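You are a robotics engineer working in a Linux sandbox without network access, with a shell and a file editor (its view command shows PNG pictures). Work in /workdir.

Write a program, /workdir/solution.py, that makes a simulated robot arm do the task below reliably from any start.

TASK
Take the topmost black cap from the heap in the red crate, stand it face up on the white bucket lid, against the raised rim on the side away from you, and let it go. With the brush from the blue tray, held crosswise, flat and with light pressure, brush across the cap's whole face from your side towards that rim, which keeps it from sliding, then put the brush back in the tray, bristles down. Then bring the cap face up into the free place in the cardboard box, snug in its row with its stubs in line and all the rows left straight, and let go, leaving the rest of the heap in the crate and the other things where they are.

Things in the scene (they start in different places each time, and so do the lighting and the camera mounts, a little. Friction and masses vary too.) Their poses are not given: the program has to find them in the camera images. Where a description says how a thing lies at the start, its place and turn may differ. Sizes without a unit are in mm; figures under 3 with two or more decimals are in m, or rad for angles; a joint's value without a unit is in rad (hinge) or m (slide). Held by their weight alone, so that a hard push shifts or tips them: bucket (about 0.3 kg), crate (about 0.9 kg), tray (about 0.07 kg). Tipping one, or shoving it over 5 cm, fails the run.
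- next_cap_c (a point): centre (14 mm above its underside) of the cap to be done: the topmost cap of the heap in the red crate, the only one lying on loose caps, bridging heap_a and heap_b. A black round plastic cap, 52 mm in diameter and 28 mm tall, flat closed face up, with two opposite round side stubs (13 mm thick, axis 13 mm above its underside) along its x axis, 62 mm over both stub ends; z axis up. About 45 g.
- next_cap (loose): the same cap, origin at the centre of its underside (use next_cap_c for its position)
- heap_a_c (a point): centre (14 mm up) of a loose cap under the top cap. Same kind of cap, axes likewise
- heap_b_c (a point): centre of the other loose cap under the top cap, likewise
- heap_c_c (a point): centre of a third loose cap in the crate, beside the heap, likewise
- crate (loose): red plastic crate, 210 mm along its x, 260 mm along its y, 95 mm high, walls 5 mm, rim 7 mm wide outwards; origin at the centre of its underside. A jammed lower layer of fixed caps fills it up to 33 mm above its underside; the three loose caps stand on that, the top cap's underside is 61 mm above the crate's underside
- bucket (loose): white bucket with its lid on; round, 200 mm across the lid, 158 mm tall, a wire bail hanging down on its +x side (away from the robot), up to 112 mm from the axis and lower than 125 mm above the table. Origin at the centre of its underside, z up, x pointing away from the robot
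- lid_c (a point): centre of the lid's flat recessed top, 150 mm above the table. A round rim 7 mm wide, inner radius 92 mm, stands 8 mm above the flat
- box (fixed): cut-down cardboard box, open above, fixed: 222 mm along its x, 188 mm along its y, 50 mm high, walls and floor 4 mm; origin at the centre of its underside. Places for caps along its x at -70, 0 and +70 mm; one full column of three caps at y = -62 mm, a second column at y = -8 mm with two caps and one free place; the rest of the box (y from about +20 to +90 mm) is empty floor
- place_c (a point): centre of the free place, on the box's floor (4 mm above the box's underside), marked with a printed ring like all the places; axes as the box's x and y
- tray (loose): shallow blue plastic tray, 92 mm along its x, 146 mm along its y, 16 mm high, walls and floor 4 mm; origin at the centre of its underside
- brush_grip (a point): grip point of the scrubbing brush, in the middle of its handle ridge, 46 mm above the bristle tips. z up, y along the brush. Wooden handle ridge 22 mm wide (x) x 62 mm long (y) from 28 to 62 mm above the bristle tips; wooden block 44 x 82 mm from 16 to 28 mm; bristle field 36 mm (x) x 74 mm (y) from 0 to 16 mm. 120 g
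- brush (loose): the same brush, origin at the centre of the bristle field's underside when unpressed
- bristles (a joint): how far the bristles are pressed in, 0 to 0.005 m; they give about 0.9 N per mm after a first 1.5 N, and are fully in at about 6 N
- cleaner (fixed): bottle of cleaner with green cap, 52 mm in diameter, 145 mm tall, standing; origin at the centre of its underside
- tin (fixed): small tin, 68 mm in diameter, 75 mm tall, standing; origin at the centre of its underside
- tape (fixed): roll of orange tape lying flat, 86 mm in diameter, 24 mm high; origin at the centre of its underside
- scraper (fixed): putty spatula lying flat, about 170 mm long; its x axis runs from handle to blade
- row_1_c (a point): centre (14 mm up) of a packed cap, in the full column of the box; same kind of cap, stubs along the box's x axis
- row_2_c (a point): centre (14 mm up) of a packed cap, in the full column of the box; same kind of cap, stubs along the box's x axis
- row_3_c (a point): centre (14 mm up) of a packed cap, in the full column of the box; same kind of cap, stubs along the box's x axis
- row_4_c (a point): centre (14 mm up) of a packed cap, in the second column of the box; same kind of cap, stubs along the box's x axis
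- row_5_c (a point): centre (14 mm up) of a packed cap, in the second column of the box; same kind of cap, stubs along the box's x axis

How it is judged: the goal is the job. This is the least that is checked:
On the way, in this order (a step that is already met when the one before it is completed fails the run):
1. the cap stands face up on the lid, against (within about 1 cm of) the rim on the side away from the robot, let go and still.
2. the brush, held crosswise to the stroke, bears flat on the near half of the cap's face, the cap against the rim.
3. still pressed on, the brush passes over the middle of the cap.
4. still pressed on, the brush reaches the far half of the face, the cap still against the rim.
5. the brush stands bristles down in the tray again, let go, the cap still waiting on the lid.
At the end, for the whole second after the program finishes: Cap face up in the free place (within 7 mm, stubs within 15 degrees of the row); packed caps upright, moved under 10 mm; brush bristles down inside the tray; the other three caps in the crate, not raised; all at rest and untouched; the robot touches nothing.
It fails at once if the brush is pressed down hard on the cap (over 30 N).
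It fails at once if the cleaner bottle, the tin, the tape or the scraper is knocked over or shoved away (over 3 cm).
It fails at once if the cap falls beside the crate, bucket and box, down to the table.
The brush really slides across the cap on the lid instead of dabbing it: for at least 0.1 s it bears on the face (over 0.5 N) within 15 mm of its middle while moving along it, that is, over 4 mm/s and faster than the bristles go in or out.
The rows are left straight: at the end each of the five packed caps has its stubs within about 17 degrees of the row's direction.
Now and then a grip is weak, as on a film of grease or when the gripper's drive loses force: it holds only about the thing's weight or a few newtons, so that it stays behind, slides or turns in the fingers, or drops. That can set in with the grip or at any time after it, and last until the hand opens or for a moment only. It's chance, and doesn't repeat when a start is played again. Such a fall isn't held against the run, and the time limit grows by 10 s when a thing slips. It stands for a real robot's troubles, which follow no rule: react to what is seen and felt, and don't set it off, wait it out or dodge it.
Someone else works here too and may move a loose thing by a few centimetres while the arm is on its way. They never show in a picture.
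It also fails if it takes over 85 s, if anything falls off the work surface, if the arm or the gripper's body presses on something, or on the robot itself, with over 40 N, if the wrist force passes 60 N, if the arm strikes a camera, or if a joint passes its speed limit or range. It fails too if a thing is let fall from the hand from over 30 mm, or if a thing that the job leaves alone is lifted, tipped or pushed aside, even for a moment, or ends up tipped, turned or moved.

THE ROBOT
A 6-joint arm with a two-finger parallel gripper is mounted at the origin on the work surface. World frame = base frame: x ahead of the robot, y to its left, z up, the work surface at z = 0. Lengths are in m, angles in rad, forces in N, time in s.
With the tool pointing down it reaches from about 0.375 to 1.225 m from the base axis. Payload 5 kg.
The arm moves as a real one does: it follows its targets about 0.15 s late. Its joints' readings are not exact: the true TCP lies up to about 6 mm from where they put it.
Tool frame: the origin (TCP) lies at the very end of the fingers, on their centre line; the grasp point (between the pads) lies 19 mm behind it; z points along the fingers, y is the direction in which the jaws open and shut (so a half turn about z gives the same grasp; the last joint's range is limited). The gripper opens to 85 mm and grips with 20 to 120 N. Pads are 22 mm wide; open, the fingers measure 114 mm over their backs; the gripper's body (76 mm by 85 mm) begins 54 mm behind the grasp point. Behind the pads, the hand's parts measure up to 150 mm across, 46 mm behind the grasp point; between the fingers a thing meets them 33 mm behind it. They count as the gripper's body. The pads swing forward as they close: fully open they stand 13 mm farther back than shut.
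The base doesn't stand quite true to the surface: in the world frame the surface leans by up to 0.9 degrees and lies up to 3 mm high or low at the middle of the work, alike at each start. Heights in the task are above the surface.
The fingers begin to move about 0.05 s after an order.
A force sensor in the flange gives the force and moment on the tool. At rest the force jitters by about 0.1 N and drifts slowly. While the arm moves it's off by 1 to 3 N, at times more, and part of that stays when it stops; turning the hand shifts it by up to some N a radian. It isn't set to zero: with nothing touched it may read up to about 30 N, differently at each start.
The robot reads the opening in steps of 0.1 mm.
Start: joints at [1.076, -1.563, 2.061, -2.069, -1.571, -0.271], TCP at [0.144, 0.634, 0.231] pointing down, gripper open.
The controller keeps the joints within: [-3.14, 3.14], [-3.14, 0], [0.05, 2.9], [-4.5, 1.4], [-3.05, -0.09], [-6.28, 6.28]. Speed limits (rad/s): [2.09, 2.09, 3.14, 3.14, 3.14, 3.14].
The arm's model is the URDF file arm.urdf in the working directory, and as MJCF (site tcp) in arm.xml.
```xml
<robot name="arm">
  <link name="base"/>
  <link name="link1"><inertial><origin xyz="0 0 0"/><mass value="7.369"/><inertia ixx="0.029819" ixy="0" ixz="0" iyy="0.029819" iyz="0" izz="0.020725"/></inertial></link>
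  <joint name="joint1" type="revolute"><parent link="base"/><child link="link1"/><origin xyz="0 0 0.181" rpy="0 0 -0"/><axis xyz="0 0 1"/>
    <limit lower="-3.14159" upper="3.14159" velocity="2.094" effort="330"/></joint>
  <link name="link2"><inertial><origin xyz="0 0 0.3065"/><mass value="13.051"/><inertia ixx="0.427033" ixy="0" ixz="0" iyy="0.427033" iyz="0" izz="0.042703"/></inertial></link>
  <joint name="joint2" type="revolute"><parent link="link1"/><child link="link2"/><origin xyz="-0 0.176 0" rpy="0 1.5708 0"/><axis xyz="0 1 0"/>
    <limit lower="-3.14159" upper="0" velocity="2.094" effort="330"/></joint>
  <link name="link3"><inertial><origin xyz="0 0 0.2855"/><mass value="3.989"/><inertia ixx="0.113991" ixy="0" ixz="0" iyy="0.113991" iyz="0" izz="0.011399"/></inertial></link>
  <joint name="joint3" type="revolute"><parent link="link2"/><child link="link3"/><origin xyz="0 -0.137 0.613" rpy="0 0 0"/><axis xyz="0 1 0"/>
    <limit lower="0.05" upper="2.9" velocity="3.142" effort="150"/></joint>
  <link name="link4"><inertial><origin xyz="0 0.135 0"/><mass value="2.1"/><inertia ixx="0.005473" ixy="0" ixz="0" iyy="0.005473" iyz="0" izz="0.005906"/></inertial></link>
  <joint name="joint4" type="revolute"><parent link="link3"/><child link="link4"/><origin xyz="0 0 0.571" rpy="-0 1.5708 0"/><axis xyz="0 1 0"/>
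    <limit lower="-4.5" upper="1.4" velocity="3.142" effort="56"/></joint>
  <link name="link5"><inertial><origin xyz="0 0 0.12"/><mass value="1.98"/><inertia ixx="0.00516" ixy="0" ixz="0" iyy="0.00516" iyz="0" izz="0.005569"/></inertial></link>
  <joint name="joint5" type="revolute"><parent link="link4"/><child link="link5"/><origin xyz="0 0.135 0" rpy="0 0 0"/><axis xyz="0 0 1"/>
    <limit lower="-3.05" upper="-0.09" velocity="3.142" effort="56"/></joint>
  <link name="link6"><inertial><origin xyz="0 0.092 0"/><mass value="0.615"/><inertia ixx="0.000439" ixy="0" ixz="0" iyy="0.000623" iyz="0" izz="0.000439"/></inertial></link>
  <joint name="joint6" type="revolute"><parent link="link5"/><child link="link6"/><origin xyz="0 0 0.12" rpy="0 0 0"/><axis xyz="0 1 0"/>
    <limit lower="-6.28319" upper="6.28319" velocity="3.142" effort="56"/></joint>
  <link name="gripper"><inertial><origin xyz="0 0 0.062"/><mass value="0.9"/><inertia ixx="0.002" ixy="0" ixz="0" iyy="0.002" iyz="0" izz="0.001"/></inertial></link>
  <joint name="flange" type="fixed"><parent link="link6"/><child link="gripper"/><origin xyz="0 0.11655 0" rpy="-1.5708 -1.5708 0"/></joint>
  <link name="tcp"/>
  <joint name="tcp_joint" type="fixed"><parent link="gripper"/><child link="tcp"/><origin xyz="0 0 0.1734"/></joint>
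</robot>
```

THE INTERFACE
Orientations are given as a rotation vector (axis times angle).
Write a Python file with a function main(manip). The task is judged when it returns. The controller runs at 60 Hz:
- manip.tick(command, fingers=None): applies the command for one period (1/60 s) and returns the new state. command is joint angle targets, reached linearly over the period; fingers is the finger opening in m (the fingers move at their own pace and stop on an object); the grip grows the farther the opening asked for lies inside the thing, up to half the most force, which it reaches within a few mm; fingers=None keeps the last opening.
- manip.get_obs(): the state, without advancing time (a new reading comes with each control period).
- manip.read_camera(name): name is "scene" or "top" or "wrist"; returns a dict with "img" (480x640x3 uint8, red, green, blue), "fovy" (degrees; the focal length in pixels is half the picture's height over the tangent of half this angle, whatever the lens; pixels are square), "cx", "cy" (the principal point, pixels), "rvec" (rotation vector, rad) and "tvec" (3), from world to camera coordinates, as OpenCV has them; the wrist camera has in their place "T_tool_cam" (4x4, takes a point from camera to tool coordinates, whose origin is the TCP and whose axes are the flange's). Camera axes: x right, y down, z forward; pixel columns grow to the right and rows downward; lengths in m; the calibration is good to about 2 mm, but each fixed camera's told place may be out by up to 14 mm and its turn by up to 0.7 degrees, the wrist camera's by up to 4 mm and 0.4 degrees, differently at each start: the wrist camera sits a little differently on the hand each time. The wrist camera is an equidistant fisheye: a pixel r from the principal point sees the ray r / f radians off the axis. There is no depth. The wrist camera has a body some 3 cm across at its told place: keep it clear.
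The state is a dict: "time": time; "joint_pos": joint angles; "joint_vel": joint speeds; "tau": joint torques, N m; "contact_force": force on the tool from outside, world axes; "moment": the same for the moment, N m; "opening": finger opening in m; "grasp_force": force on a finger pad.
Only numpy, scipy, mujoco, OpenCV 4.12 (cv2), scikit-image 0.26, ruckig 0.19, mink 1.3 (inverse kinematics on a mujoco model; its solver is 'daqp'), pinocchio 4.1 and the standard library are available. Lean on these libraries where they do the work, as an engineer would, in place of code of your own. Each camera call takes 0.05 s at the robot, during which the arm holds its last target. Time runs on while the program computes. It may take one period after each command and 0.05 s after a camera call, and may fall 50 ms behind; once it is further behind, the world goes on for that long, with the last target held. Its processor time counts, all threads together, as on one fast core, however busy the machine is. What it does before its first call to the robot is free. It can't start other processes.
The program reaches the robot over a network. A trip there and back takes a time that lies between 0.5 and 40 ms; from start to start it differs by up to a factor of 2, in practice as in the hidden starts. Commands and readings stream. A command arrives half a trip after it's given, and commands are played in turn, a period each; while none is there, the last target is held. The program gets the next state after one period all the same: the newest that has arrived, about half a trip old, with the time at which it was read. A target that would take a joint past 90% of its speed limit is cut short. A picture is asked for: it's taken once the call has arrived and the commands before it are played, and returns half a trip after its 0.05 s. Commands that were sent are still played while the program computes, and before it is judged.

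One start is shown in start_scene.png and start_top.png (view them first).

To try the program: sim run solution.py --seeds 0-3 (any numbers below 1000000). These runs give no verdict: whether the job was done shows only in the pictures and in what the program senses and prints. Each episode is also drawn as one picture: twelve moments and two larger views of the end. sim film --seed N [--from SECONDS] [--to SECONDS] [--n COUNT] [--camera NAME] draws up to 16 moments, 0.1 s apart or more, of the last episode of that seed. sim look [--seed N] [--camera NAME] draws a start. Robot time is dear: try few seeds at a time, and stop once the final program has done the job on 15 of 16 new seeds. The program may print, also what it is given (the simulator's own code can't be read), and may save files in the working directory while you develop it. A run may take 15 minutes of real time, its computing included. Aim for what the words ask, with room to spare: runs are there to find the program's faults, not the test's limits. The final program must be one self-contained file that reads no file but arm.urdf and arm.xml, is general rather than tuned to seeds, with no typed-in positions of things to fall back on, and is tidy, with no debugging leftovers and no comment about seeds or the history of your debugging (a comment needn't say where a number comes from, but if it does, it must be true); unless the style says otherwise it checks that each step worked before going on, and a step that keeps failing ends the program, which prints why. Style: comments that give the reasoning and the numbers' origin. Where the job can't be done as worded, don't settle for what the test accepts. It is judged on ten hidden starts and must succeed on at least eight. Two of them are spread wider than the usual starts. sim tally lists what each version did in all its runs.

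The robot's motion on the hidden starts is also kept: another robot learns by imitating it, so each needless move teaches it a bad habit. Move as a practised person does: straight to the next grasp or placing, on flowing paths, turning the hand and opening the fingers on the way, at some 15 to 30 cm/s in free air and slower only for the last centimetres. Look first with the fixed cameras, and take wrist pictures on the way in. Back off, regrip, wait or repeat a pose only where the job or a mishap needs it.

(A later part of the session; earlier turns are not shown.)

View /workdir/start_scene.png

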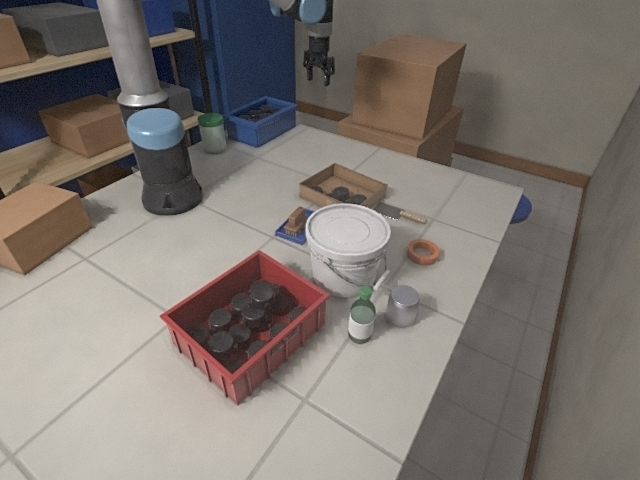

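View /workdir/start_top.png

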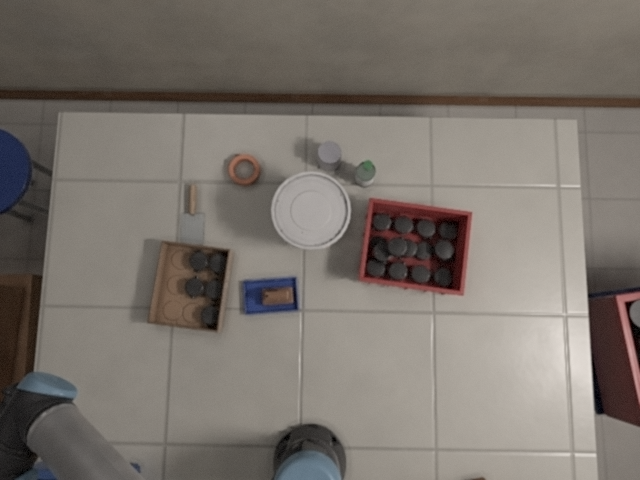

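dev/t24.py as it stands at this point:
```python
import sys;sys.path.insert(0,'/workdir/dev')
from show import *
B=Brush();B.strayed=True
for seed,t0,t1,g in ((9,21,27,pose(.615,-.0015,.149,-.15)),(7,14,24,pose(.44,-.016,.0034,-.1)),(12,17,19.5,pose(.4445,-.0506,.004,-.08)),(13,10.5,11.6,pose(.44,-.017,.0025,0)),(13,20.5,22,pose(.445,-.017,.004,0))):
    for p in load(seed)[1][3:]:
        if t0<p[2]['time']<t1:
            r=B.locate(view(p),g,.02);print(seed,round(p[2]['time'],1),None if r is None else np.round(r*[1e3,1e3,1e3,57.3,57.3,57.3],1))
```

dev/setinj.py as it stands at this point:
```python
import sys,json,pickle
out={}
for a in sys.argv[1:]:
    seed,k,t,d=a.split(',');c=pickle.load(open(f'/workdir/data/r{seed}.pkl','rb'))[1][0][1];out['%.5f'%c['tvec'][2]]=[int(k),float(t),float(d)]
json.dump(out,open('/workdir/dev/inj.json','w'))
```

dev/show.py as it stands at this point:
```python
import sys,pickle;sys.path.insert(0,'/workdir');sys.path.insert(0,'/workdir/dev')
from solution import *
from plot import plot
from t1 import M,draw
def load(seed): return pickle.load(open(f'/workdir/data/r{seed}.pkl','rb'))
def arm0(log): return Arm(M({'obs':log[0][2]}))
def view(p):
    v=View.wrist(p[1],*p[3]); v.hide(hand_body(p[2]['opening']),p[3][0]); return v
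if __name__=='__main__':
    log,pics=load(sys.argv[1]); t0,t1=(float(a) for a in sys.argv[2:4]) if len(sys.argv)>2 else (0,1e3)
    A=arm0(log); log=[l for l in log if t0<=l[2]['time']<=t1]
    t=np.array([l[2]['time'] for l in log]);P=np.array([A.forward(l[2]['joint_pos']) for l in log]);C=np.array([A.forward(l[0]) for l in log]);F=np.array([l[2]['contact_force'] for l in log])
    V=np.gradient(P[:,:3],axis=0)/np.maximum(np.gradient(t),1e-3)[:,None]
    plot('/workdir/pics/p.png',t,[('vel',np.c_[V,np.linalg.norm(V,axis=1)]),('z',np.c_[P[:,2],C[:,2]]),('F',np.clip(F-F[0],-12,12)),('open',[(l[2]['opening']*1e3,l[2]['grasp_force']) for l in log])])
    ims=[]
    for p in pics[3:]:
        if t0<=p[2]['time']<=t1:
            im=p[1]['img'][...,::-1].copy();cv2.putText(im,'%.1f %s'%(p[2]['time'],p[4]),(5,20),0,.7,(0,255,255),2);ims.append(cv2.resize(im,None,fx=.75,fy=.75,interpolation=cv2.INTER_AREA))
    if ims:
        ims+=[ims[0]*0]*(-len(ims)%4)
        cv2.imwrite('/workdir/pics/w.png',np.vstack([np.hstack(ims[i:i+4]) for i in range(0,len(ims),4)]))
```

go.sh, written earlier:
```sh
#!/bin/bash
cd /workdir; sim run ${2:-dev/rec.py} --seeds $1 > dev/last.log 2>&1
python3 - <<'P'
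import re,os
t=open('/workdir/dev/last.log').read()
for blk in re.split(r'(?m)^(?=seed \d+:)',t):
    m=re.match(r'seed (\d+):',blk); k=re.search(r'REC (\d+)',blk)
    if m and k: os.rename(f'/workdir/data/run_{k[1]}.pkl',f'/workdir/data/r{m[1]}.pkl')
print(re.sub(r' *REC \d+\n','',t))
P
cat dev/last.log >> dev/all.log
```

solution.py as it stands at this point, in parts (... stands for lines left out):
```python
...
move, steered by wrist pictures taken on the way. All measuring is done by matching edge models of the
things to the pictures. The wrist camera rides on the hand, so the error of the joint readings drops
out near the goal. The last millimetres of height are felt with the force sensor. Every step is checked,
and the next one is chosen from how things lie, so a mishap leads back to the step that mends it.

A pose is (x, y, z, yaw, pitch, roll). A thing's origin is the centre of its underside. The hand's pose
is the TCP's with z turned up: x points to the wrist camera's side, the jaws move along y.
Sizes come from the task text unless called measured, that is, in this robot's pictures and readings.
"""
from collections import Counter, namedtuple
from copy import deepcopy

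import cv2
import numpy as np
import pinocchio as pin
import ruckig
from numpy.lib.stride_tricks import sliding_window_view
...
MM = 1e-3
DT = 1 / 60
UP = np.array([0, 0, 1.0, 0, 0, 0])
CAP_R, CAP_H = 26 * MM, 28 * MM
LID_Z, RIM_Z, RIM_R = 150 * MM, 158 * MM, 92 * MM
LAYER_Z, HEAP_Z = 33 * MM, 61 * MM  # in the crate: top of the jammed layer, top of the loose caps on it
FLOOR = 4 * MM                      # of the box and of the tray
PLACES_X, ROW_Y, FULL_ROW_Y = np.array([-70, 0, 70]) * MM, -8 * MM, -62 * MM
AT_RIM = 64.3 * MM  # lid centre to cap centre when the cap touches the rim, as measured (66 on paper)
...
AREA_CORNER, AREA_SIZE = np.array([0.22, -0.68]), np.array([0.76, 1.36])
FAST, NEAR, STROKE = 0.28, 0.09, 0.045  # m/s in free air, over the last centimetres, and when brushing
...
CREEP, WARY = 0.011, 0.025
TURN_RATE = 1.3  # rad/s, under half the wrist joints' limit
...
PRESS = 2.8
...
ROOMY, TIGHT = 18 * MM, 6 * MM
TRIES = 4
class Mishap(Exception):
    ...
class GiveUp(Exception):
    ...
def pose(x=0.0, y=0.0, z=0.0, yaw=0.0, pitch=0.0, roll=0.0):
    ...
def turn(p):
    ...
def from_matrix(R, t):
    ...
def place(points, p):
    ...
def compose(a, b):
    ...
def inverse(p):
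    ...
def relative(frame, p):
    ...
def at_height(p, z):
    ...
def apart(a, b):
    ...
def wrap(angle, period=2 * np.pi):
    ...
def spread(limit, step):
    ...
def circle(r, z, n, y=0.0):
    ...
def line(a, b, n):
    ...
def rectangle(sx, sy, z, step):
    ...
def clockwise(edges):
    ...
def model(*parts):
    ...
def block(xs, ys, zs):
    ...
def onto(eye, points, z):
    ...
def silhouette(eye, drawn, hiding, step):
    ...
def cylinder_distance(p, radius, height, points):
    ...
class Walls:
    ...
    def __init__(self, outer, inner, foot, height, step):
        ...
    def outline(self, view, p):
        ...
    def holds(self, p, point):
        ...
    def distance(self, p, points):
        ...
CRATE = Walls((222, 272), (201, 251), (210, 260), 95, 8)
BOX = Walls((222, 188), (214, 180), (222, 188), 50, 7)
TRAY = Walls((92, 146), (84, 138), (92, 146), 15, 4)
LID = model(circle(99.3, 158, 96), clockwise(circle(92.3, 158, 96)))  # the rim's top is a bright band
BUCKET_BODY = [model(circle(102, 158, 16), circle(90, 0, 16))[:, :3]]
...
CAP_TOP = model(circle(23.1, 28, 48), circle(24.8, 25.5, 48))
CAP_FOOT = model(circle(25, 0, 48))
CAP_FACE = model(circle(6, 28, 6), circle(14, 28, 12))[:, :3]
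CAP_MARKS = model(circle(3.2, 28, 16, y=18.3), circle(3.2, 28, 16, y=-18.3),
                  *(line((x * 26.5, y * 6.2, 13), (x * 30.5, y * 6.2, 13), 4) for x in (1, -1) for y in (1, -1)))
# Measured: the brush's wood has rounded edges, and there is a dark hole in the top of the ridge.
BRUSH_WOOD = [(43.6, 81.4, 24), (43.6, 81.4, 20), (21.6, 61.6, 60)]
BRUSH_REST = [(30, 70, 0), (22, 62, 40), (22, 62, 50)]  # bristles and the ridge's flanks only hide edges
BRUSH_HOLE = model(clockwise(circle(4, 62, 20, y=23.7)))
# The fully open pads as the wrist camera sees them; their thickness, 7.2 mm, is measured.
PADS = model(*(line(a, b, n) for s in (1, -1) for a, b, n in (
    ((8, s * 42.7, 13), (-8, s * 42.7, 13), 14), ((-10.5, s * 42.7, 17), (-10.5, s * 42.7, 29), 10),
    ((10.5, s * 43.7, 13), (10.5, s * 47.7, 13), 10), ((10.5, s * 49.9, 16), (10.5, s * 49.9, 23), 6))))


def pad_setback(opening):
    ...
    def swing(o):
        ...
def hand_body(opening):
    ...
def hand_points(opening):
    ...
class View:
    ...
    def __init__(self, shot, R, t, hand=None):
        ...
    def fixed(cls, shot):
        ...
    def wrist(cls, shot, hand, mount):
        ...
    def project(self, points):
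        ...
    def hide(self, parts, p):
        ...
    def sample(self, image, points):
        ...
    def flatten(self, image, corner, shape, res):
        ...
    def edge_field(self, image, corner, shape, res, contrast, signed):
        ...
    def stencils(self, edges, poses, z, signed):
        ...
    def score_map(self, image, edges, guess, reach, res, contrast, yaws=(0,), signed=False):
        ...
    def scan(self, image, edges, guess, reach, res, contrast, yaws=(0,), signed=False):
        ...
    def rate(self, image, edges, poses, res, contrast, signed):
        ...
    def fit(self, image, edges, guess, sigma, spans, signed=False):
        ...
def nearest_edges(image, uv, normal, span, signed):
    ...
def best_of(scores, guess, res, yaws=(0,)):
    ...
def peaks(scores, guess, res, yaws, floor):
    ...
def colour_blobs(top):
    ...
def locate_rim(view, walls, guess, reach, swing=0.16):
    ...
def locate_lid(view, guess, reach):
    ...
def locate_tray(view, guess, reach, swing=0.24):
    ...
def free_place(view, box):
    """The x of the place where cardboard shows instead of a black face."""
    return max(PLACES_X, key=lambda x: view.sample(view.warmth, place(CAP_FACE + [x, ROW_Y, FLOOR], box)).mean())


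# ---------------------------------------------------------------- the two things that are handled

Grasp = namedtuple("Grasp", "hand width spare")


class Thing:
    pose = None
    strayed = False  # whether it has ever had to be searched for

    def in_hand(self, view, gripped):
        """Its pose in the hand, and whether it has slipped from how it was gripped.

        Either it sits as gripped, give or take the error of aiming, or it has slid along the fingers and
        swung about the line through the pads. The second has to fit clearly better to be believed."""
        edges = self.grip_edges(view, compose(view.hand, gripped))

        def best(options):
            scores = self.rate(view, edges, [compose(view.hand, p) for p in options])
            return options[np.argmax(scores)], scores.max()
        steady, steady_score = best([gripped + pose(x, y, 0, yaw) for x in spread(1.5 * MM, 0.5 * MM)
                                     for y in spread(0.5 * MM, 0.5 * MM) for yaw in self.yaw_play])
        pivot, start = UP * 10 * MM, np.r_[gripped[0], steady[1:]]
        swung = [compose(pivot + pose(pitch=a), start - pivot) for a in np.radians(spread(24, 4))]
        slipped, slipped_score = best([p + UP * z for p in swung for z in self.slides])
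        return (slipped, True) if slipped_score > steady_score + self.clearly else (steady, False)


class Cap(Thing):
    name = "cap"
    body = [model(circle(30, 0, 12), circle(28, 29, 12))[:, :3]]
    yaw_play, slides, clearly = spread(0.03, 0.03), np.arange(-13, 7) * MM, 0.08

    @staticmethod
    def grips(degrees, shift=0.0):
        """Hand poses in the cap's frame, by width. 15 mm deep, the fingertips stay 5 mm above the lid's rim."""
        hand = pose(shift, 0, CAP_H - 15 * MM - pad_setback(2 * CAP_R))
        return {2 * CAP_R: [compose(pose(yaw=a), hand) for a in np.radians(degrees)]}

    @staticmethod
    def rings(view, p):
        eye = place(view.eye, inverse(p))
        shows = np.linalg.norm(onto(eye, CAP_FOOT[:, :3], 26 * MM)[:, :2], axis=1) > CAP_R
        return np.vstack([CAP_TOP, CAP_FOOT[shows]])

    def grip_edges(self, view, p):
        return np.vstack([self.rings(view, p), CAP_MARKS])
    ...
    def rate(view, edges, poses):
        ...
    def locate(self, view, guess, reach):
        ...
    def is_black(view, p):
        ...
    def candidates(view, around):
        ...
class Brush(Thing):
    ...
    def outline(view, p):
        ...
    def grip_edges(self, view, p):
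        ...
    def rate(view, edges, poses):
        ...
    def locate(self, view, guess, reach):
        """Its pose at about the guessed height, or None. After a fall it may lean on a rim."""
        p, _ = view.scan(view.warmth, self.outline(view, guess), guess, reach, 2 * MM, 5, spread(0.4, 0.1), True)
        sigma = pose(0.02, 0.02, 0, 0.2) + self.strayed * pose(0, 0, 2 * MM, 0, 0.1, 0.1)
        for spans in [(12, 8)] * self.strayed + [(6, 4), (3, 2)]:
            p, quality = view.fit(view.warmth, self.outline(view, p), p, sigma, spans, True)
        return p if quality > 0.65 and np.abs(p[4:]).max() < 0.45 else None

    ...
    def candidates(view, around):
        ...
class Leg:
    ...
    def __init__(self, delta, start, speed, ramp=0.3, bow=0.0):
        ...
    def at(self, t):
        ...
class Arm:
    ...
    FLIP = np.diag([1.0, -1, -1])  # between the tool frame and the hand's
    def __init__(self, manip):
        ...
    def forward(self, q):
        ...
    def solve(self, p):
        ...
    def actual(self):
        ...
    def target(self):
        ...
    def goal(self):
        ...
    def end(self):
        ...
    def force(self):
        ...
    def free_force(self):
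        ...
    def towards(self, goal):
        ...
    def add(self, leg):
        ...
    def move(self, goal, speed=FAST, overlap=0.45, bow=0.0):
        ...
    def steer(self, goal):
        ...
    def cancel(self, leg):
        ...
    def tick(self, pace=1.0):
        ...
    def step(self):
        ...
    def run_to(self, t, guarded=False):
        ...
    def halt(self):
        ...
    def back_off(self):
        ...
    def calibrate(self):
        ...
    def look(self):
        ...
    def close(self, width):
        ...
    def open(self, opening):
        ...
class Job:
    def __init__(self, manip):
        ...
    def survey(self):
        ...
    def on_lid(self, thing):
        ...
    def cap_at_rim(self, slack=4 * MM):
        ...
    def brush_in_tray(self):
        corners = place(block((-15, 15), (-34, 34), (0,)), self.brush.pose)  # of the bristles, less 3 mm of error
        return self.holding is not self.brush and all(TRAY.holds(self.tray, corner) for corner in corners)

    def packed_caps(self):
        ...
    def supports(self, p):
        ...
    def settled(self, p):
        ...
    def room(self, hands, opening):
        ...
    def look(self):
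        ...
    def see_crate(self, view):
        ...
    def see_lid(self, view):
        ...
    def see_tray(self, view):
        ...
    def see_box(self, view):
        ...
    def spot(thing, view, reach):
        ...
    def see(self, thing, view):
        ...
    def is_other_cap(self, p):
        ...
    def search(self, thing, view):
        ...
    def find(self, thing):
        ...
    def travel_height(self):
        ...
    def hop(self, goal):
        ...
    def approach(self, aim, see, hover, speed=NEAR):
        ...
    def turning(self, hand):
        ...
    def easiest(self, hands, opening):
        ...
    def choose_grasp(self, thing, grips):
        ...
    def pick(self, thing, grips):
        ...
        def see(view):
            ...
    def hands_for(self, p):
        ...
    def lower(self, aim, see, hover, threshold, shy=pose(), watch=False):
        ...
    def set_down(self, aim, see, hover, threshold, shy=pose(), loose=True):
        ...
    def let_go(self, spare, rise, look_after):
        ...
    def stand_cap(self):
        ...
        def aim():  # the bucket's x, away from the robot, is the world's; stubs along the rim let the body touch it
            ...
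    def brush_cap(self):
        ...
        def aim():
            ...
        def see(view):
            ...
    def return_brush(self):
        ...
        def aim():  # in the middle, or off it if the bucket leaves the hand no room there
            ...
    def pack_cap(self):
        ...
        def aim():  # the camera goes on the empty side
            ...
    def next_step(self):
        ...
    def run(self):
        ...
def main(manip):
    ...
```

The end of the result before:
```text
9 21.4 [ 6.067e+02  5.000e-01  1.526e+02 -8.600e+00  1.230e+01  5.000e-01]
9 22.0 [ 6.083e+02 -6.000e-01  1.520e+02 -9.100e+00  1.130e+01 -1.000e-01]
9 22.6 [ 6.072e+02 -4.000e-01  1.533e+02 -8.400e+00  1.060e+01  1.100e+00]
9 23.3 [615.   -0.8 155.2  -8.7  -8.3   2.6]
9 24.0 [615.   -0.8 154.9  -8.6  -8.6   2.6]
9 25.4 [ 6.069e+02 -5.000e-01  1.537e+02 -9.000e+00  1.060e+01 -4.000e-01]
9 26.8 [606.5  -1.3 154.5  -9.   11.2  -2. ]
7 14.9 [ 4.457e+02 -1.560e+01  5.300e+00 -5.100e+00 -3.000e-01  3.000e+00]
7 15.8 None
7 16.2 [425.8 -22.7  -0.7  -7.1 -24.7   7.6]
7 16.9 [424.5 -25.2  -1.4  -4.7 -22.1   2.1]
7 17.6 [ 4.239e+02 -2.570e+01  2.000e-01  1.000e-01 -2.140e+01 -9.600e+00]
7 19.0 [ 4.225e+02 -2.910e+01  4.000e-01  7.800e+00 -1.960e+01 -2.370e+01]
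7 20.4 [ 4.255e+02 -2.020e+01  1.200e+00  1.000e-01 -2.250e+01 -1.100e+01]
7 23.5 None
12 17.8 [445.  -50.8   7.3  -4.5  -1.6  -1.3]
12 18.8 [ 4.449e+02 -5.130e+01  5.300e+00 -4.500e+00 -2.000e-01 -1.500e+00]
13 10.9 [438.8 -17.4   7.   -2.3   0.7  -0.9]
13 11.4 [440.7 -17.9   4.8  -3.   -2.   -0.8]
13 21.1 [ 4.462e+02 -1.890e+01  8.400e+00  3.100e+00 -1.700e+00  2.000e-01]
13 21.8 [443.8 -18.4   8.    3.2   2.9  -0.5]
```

```bash
cd /workdir && python3 - <<'P'
s=open('solution.py').read()
a=s.index('        """Its pose at about the guessed height, or None. After'); b=s.index('    @staticmethod\n    def candidates(view, around):\n        yaws')
s=s[:a]+'''        """Its pose, level at the guessed height or, after a fall, leaning on a rim; or None."""
        p, quality = self.match(view, guess, reach, pose(0.02, 0.02, 0, 0.2))
        if quality > 0.65:
            return p
        if self.strayed:  # an outline fits many a wrong tilt fairly well, so more is asked of these
            p, quality = max((self.match(view, np.r_[guess[:4], tilt], reach, pose(0.02, 0.02, 3 * MM, 0.2, 0.1, 0.1))
                              for tilt in ((0.2, 0), (-0.2, 0), (0, 0.15), (0, -0.15))), key=lambda fit: fit[1])
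        print('   q',round(quality,2),end=' ')
        return p if quality > 0.0 else None

    def match(self, view, guess, reach, sigma):
        p, _ = view.scan(view.warmth, self.outline(view, guess), guess, reach, 2 * MM, 5, spread(0.4, 0.1), True)
        for spans in ((6, 4), (3, 2)):
            p, quality = view.fit(view.warmth, self.outline(view, p), p, sigma, spans, True)
        return p, quality

'''+s[b:]
open('solution.py','w').write(s)
P
sed -i '1a import numpy as np;np.set_printoptions(suppress=True)' dev/t24.py; time python3 dev/t24.py
```

```text
9 21.4 [619.   -1.8 149.   -8.5   0.    0. ]
   q 1.0 9 22.0 [608.3  -0.5 151.7  -8.9  11.5   0.3]
   q 1.0 9 22.6 [607.3  -0.4 153.3  -8.4  10.5   0.9]
   q 0.89 9 23.3 [607.   -0.9 154.6  -9.3  10.4  -1.2]
   q 0.89 9 24.0 [606.9  -0.8 154.   -9.4  10.7  -1.3]
   q 1.0 9 25.4 [607.4  -0.1 153.7  -8.8   9.2   1.1]
9 26.8 [610.7  -1.3 149.   -8.6   0.    0. ]
7 14.9 [444.9 -17.3   3.4  -4.5   0.    0. ]
7 15.8 [443.2 -15.6   3.4  -4.1   0.    0. ]
   q 0.89 7 16.2 [421.2 -27.6  -8.3  -3.6 -14.7  -3.1]
   q 0.85 7 16.9 [421.5 -27.4  -2.7  -1.2 -14.5 -12.4]
   q 0.85 7 17.6 [421.  -29.1  -5.4  -2.6 -13.7  -7.4]
   q 0.87 7 19.0 [421.4 -27.9  -7.8  -3.9 -14.5  -2.4]
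   q 0.82 7 20.4 [428.4 -17.4   1.7  -1.8 -32.4  -1. ]
   q 0.79 7 23.5 [410.2  -0.5  -7.9  -4.2  23.5   2.2]
12 17.8 [444.5 -50.6   4.   -4.5   0.    0. ]
12 18.8 [444.9 -50.9   4.   -4.5   0.    0. ]
13 10.9 [439.5 -17.2   2.5  -2.2   0.    0. ]
13 11.4 [440.1 -17.5   2.5  -2.8   0.    0. ]
13 21.1 [446.4 -17.9   4.    3.1   0.    0. ]
13 21.8 [445.8 -17.8   4.    3.3   0.    0. ]

real	0m3.802s
user	0m2.163s
sys	0m1.223s
```

```bash
cd /workdir && python3 - <<'P'
s=open('solution.py').read()
def rep(a,b,n=1):
    global s
    assert s.count(a)==n,(a,s.count(a))
    s=s.replace(a,b)
a=s.index("        if self.strayed:  # an outline"); b=s.index("    def match(self")
s=s[:a]+'''        if not self.strayed:
            return None
        p, quality = max((self.match(view, np.r_[guess[:4], tilt], reach, pose(0.02, 0.02, 3 * MM, 0.2, 0.1, 0.1))
                          for tilt in ((0.2, 0), (-0.2, 0), (0, 0.15), (0, -0.15))), key=lambda fit: fit[1])
        # Many a wrong tilt fits the outline fairly well, but not with the bristles on the ground.
        lift = place(BRISTLE_TIPS, p)[:, 2].min() - place(BRISTLE_TIPS, guess)[:, 2].min()
        return p if quality > 0.85 and abs(lift) < 3 * MM else None

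'''+s[b:]
rep("BRUSH_HOLE = model(","BRISTLE_TIPS = block((-18, 18), (-37, 37), (0,))\nBRUSH_HOLE = model(")
rep('''        corners = place(block((-15, 15), (-34, 34), (0,)), self.brush.pose)  # of the bristles, less 3 mm of error
''','''        corners = place(0.9 * BRISTLE_TIPS, self.brush.pose)  # drawn in by the error of measuring
''')
open('solution.py','w').write(s)
P
python3 dev/t24.py | head -14; python3 dev/setinj.py 9,2,5.4,0.3 && dev/go.sh 9 dev/inj.py > dev/o.txt; grep -v -E '  \. |printed' dev/o.txt | cut -c1-200
```

```text
9 21.4 [619.   -1.8 149.   -8.5   0.    0. ]
9 22.0 [608.3  -0.5 151.7  -8.9  11.5   0.3]
9 22.6 [607.3  -0.4 153.3  -8.4  10.5   0.9]
9 23.3 [607.   -0.9 154.6  -9.3  10.4  -1.2]
9 24.0 [606.9  -0.8 154.   -9.4  10.7  -1.3]
9 25.4 [607.4  -0.1 153.7  -8.8   9.2   1.1]
9 26.8 [610.7  -1.3 149.   -8.6   0.    0. ]
7 14.9 [444.9 -17.3   3.4  -4.5   0.    0. ]
7 15.8 [443.2 -15.6   3.4  -4.1   0.    0. ]
7 16.2 None
7 16.9 None
7 17.6 None
7 19.0 None
7 20.4 None
seed 9: ran (35.43 s, 0.28 s of it while the program computed)
  peaks (forces smoothed over 0.04 s; joint_speed as a share of its limit): {'wrist_N': 20.95, 'joint_speed': 0.41}; upsets: ['bucket was moved 22 mm at 7.6 s']
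    INJECT [2, 5.4, 0.3]
      7.8 stand_cap: the goal has moved
      9.7 touch 1.12
     10.4 gap [65.3, -1.2, 150.0, 88.3]
     10.4 stand_cap: done
     16.0 touch -0.98
     17.4 brush_cap: done
     19.0 return_brush: it slipped out of the fingers
     20.0 search None
     21.2 search [622.0, -1.7, 149.3, -2.0]
     25.6 touch 0.28
     26.6 intray [0.8, 1.5, 4.0, -0.1]
     26.6 return_brush: done
     33.0 touch 0.25
     34.1 packed 0.0 [0.7, -0.6, 2.6, 3.0]
     34.1 pack_cap: done
seed 9 drawn, picture: /workdir/pics/film_50_9.png
1 run
```

```bash
cd /workdir && python3 dev/show.py 8 10 32; awk 'length>120{print FNR}' solution.py; python3 -m pyflakes solution.py 2>&1 | head; sed -n '/^class Brush/,/^# ---.*the arm/p;/    def search/,/    def hands_for/p' solution.py
```

View /workdir/pics/p.png

```text
class Brush(Thing):
    name = "brush"
    body = [block((-24, 24), (-43, 43), (0, 29)), block((-12, 12), (-32, 32), (28, 63))]
    yaw_play, slides, clearly = (0,), np.arange(-21, 13, 1.5) * MM, 0.03
    # Across the ridge, fingertips 10 mm above the block, or higher to lift the camera over the bucket.
    # Or by the ridge's ends, which turns the hand's narrow side to a bucket that stands close.
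    grips = {22 * MM: [pose(0, 0, z * MM, np.pi / 2) for z in (38, 46)],
             62 * MM: [pose(0, 0, 38 * MM - pad_setback(62 * MM))]}

    @staticmethod
    def outline(view, p):
        return silhouette(place(view.eye, inverse(p)), BRUSH_WOOD, BRUSH_REST, 3)

    def grip_edges(self, view, p):
        edges = np.vstack([self.outline(view, p), BRUSH_HOLE])
        return edges[place(edges[:, :3], relative(view.hand, p))[:, 0] > 10 * MM]  # the part before the fingers

    @staticmethod
    def rate(view, edges, poses):
        return view.rate(view.warmth, edges, poses, 0.5 * MM, 3, True)

    def locate(self, view, guess, reach):
        """Its pose, level at the guessed height or, after a fall, leaning on a rim; or None."""
        p, quality = self.match(view, guess, reach, pose(0.02, 0.02, 0, 0.2))
        if quality > 0.65:
            return p
        if not self.strayed:
            return None
        p, quality = max((self.match(view, np.r_[guess[:4], tilt], reach, pose(0.02, 0.02, 3 * MM, 0.2, 0.1, 0.1))
                          for tilt in ((0.2, 0), (-0.2, 0), (0, 0.15), (0, -0.15))), key=lambda fit: fit[1])
        # Many a wrong tilt fits the outline fairly well, but not with the bristles on the ground.
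        lift = place(BRISTLE_TIPS, p)[:, 2].min() - place(BRISTLE_TIPS, guess)[:, 2].min()
        return p if quality > 0.85 and abs(lift) < 3 * MM else None

    def match(self, view, guess, reach, sigma):
        p, _ = view.scan(view.warmth, self.outline(view, guess), guess, reach, 2 * MM, 5, spread(0.4, 0.1), True)
        for spans in ((6, 4), (3, 2)):
            p, quality = view.fit(view.warmth, self.outline(view, p), p, sigma, spans, True)
        return p, quality

    @staticmethod
    def candidates(view, around):
        yaws, top = spread(np.pi / 2, 0.15), model(rectangle(*BRUSH_WOOD[0], 3))
        return peaks(view.score_map(view.warmth, top, around, 0.15, 3 * MM, 4, yaws, True), around, 3 * MM, yaws, 0.3)


# ---------------------------------------------------------------- the arm
    def search(self, thing, view):
        """The likeliest upright pose of the thing within 15 cm of where it was lost, or None."""
        for p, see in ((self.crate, self.see_crate), (self.box, self.see_box),
                       (self.lid, self.see_lid), (self.tray, self.see_tray)):
            if apart(p, view.hand) < 0.2:  # it may lie in or on any of these
                see(deepcopy(view))  # a copy, as they may mask parts of it
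        levels = [self.tray[2], *self.supports(self.crate), *self.supports(self.lid)]
        options = [(score, self.settled(p)) for z in levels if z < view.hand[2]
                   for p, score in thing.candidates(view, pose(*thing.pose[:2], z))
                   if abs(self.settled(p)[2] - z) < 8 * MM]
        options.sort(key=lambda option: -option[0])
        found = [p for p in (thing.locate(view, p, 8 * MM) for _, p in options) if p is not None]
        if thing is self.cap:
            others = [self.is_other_cap(p) for p in found]
            self.loose_caps = [p for p, other in zip(found, others) if other and CRATE.holds(self.crate, p)]
            found = [p for p, other in zip(found, others) if not other]
        return found[0] if found else None

    def find(self, thing):
        """Look for a lost thing from over it; then from higher up and farther back, as the hand hides what
        lies behind the fingers; then from the other side."""
        arm = self.arm
        arm.fingers, thing.strayed = self.grasp.width + ROOMY, True
        low, high = max(arm.goal[2], self.supports(thing.pose)[0] + 90 * MM), self.travel_height() + 60 * MM
        for z, yaw, back in ((low, arm.goal[3], 0), (high, arm.goal[3], 50 * MM), (high, arm.goal[3] + 3, 50 * MM)):
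            self.hop(compose(pose(*thing.pose[:2], z, yaw), pose(-back)))
            arm.run_to(arm.end + 0.15)
            found = self.search(thing, self.look())
            if found is not None:
                thing.pose = found
                return
        raise GiveUp(f"the {thing.name} does not stand upright anywhere near where it was lost")

    # -- moving

    def travel_height(self):
        """Hand height that passes 22 mm over the bucket, the tallest thing, and over what stands on it."""
        standing = [thing for thing in (self.cap, self.brush) if thing is not self.holding]
        top = max([self.lid[2] + RIM_Z] + [place(np.vstack(t.body), t.pose)[:, 2].max() for t in standing])
        return top + 22 * MM - (self.held[2] if self.holding else 0)

    def hop(self, goal):
        """Plan up, across and down as one arc, and return the leg across.

        The overlaps round the corners within about 25 mm of the upright legs, which clears the walls of
        the crate and a bucket close beside the tray. Short hops stay low."""
        arm, start = self.arm, self.arm.goal
        high = max(goal[2], self.travel_height() if apart(start, goal) > 40 * MM else start[2])
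        if high > start[2] + 1 * MM:
            arm.move(at_height(start, high), overlap=np.inf)
        # A long chord would pass too near the base for the hand to point down, so it is bowed outwards.
        middle = (start + goal)[:2] / 2
        least = min(0.45, np.linalg.norm(start[:2]), np.linalg.norm(goal[:2]))
        across = arm.move(at_height(goal, high), overlap=0.55 if high - arm.target[2] > 80 * MM else 0.35,
                          bow=pose(*middle * max(least / np.linalg.norm(middle) - 1, 0)))
        if high > goal[2] + 1 * MM:
            arm.move(goal, overlap=0.5)
        return across

    def approach(self, aim, see, hover, speed=NEAR):
        """Go to aim(), straight down over the last `hover`. Returns with that last leg under way.

        One picture is taken as the goal comes into view and one as the last leg begins. If they ask for
        more correction than there is way left for, the hand stops and lines up first."""
        arm = self.arm
        goal = aim() + UP * hover
        far = apart(arm.goal, goal) > 40 * MM
        across = self.hop(goal)
        arm.run_to(across.start + 0.4 * far)  # by now the fingers are clear of where they let go
        if not self.holding:
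            arm.fingers = self.grasp.width + self.grasp.spare
        if far:
            arm.run_to(across.end - (0.25 if arm.target[2] > goal[2] + 50 * MM else 0.55))
            see(self.look())
            if self.turning(aim()) < 0.8:
                arm.steer(aim() + UP * hover)
            else:
                arm.halt()
                self.hop(aim() + UP * hover)
        for _ in range(3):
            arm.run_to(arm.end - 0.4)
            arm.run_to(arm.move(aim(), speed, overlap=0.4).start + 0.2)
            if see(self.look()) and apart(aim(), arm.goal) < 8 * MM and self.turning(aim()) < 0.3:
                arm.steer(aim())
                return
            arm.halt()
            self.hop(aim() + UP * hover)
        arm.run_to(arm.end)
        raise Mishap("the goal is not to be seen where it should be")

    def turning(self, hand):
        return abs(self.arm.towards(hand)[3])

    def easiest(self, hands, opening):
        """The hand pose with 3 mm of room that takes the least turning, else the roomiest; and its merit."""
        turns = np.array([self.turning(hand) for hand in hands])
        merit = np.round(np.minimum(self.room(hands, opening), 3 * MM) - 0.3 * MM * turns, 5)  # ties go to the first
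        return hands[np.argmax(merit)], merit.max()

    def choose_grasp(self, thing, grips):
        """Both things look the same after a half turn. A tight opening must gain 1 mm to be chosen."""
        options = []
        for width, poses in grips.items():
            hands = [compose(thing.pose, compose(pose(yaw=a), p)) for p in poses for a in (0, np.pi)]
            for spare, cost in ((ROOMY, 0), (TIGHT, 1 * MM)):
                hand, merit = self.easiest(hands, width + spare)
                options.append((merit - cost, Grasp(hand, width, spare)))
        merit, self.grasp = max(options, key=lambda option: option[0])
        if thing.strayed and merit < -4 * MM:
            self.arm.halt()
            raise GiveUp(f"the {thing.name} lies where the fingers have no room")

    def pick(self, thing, grips):
        """Take the thing, unless it is in the hand already."""
        if self.holding is thing:
            return
        arm = self.arm

        def see(view):
            seen = self.see(thing, view)
            self.choose_grasp(thing, grips)
            arm.fingers = self.grasp.width + self.grasp.spare
            return seen
        self.choose_grasp(thing, grips)
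        try:
            self.approach(lambda: self.grasp.hand, see, 45 * MM, NEAR if self.grasp.spare == ROOMY else WARY)
        except Mishap:
            self.find(thing)
            raise
        arm.run_to(arm.end + 0.05, guarded=True)
        arm.close(self.grasp.width)
        self.holding = thing
        self.held = self.gripped = relative(arm.goal, thing.pose) * [1, 0, 1, 1, 1, 1]  # the jaws centre it

    def hands_for(self, p):
```

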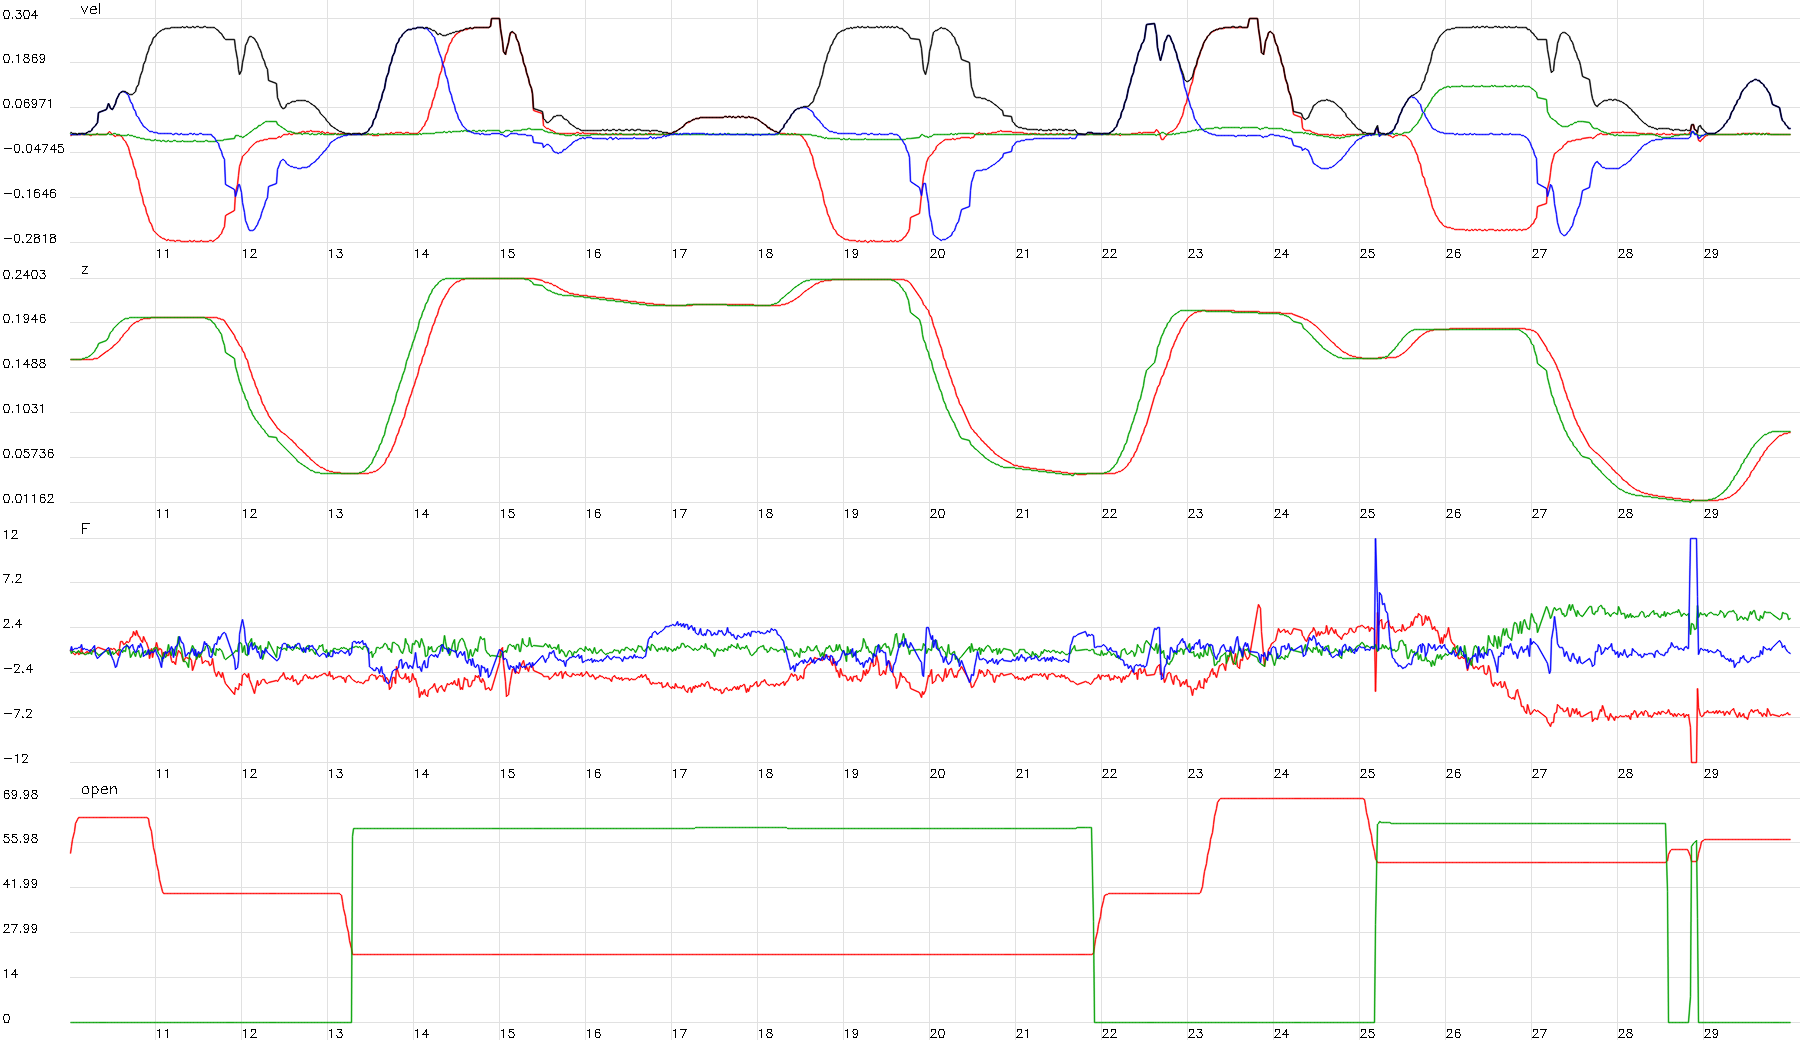

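```bash
cd /workdir && python3 - <<'P'
s=open('solution.py').read()
def rep(a,b,n=1):
    global s
    assert s.count(a)==n,(a,s.count(a))
    s=s.replace(a,b)
rep("            if self.turning(aim()) < 0.8:\n","            if self.turning(aim()) < 1.2:  # more than that means another grasp, not a correction\n")
rep("in this robot's pictures and readings.\n","in this robot's pictures and readings.\nThe shapes that only mask pictures or judge clearance are rough, and drawn on the large side.\n")
open('solution.py','w').write(s)
P
cp solution.py dev/v5.py; sim run solution.py --seeds 100-103 2>&1 | tee -a dev/final.log
```

```text
seed 100: ran (32.74 s, 0.12 s of it while the program computed)
  peaks (forces smoothed over 0.04 s; joint_speed as a share of its limit): {'wrist_N': 20.96, 'joint_speed': 0.42}
  printed:
    stand_cap: done
    brush_cap: done
    return_brush: done
    pack_cap: it slipped out of the fingers
    pack_cap: done
seed 101: ran (30.49 s)
  peaks (forces smoothed over 0.04 s; joint_speed as a share of its limit): {'wrist_N': 23.9, 'joint_speed': 0.42}
  printed:
    stand_cap: done
    brush_cap: done
    return_brush: done
    pack_cap: done
seed 102: ran (29.39 s)
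  peaks (forces smoothed over 0.04 s; joint_speed as a share of its limit): {'wrist_N': 15.37, 'joint_speed': 0.53}; upsets: ['bucket was moved 26 mm at 7.2 s']
  printed:
    stand_cap: done
    brush_cap: done
    return_brush: done
    pack_cap: done
seed 103: ran (29.02 s)
  peaks (forces smoothed over 0.04 s; joint_speed as a share of its limit): {'wrist_N': 16.84, 'joint_speed': 0.4}; upsets: ['bucket was moved 18 mm at 6.7 s']
  printed:
    stand_cap: done
    brush_cap: done
    return_brush: done
    pack_cap: done
seed 100 drawn, picture: /workdir/pics/film_54_100.png
seed 101 drawn, picture: /workdir/pics/film_54_101.png
seed 102 drawn, picture: /workdir/pics/film_54_102.png
seed 103 drawn, picture: /workdir/pics/film_54_103.png
4 run
```

View /workdir/pics/film_54_100.png

```bash
cd /workdir && cat > dev/ends.py <<'P'
import sys,glob,cv2,numpy as np
ims=[]
for s in sys.argv[1:]:
    f=max(glob.glob(f'/workdir/pics/film_*_{s}.png'),key=lambda p:int(p.split('_')[-2]));im=cv2.imread(f)[675:];cv2.putText(im,s,(5,45),0,1,(0,255,255),2);ims.append(im)
cv2.imwrite('/workdir/pics/ends.png',np.vstack(ims))
P
python3 dev/ends.py 101 102 103; sim tally
```

View /workdir/pics/ends.png

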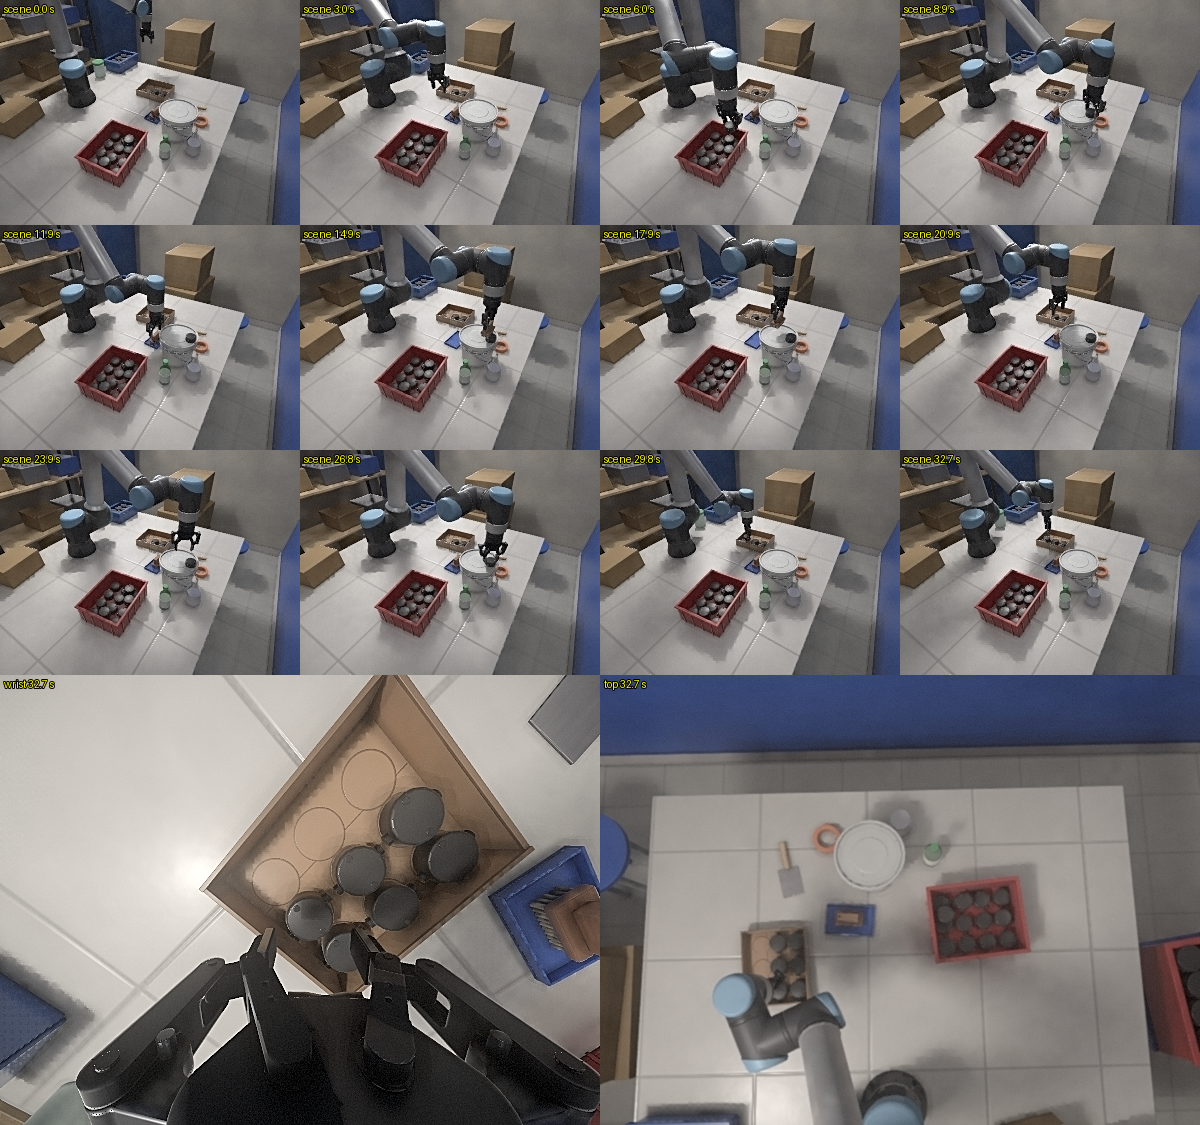

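```text
version 1, dev/grab.py: 12 runs, on seeds 0-11; peak wrist force 0 N, highest fall 0 mm, largest shift of a thing to be left alone 0 mm
version 2, dev/survey.py: 2 runs, on seeds 5-6; peak wrist force 3 N, highest fall 0 mm, largest shift of a thing to be left alone 0 mm
version 3, dev/rec.py: 18 runs, on seeds 0-3,5-14; peak wrist force 35 N, highest fall 2 mm, largest shift of a thing to be left alone 3 mm
version 4, dev/inj.py: 16 runs, on seeds 7-14; peak wrist force 60 N, highest fall 163 mm, largest shift of a thing to be left alone 0 mm
version 5, dev/rec.py: 2 runs, on seeds 9,13; peak wrist force 21 N, highest fall 0 mm, largest shift of a thing to be left alone 0 mm
version 6, solution.py as it stands: 4 runs, on seeds 100-103; peak wrist force 24 N, highest fall 0 mm, largest shift of a thing to be left alone 0 mm
```

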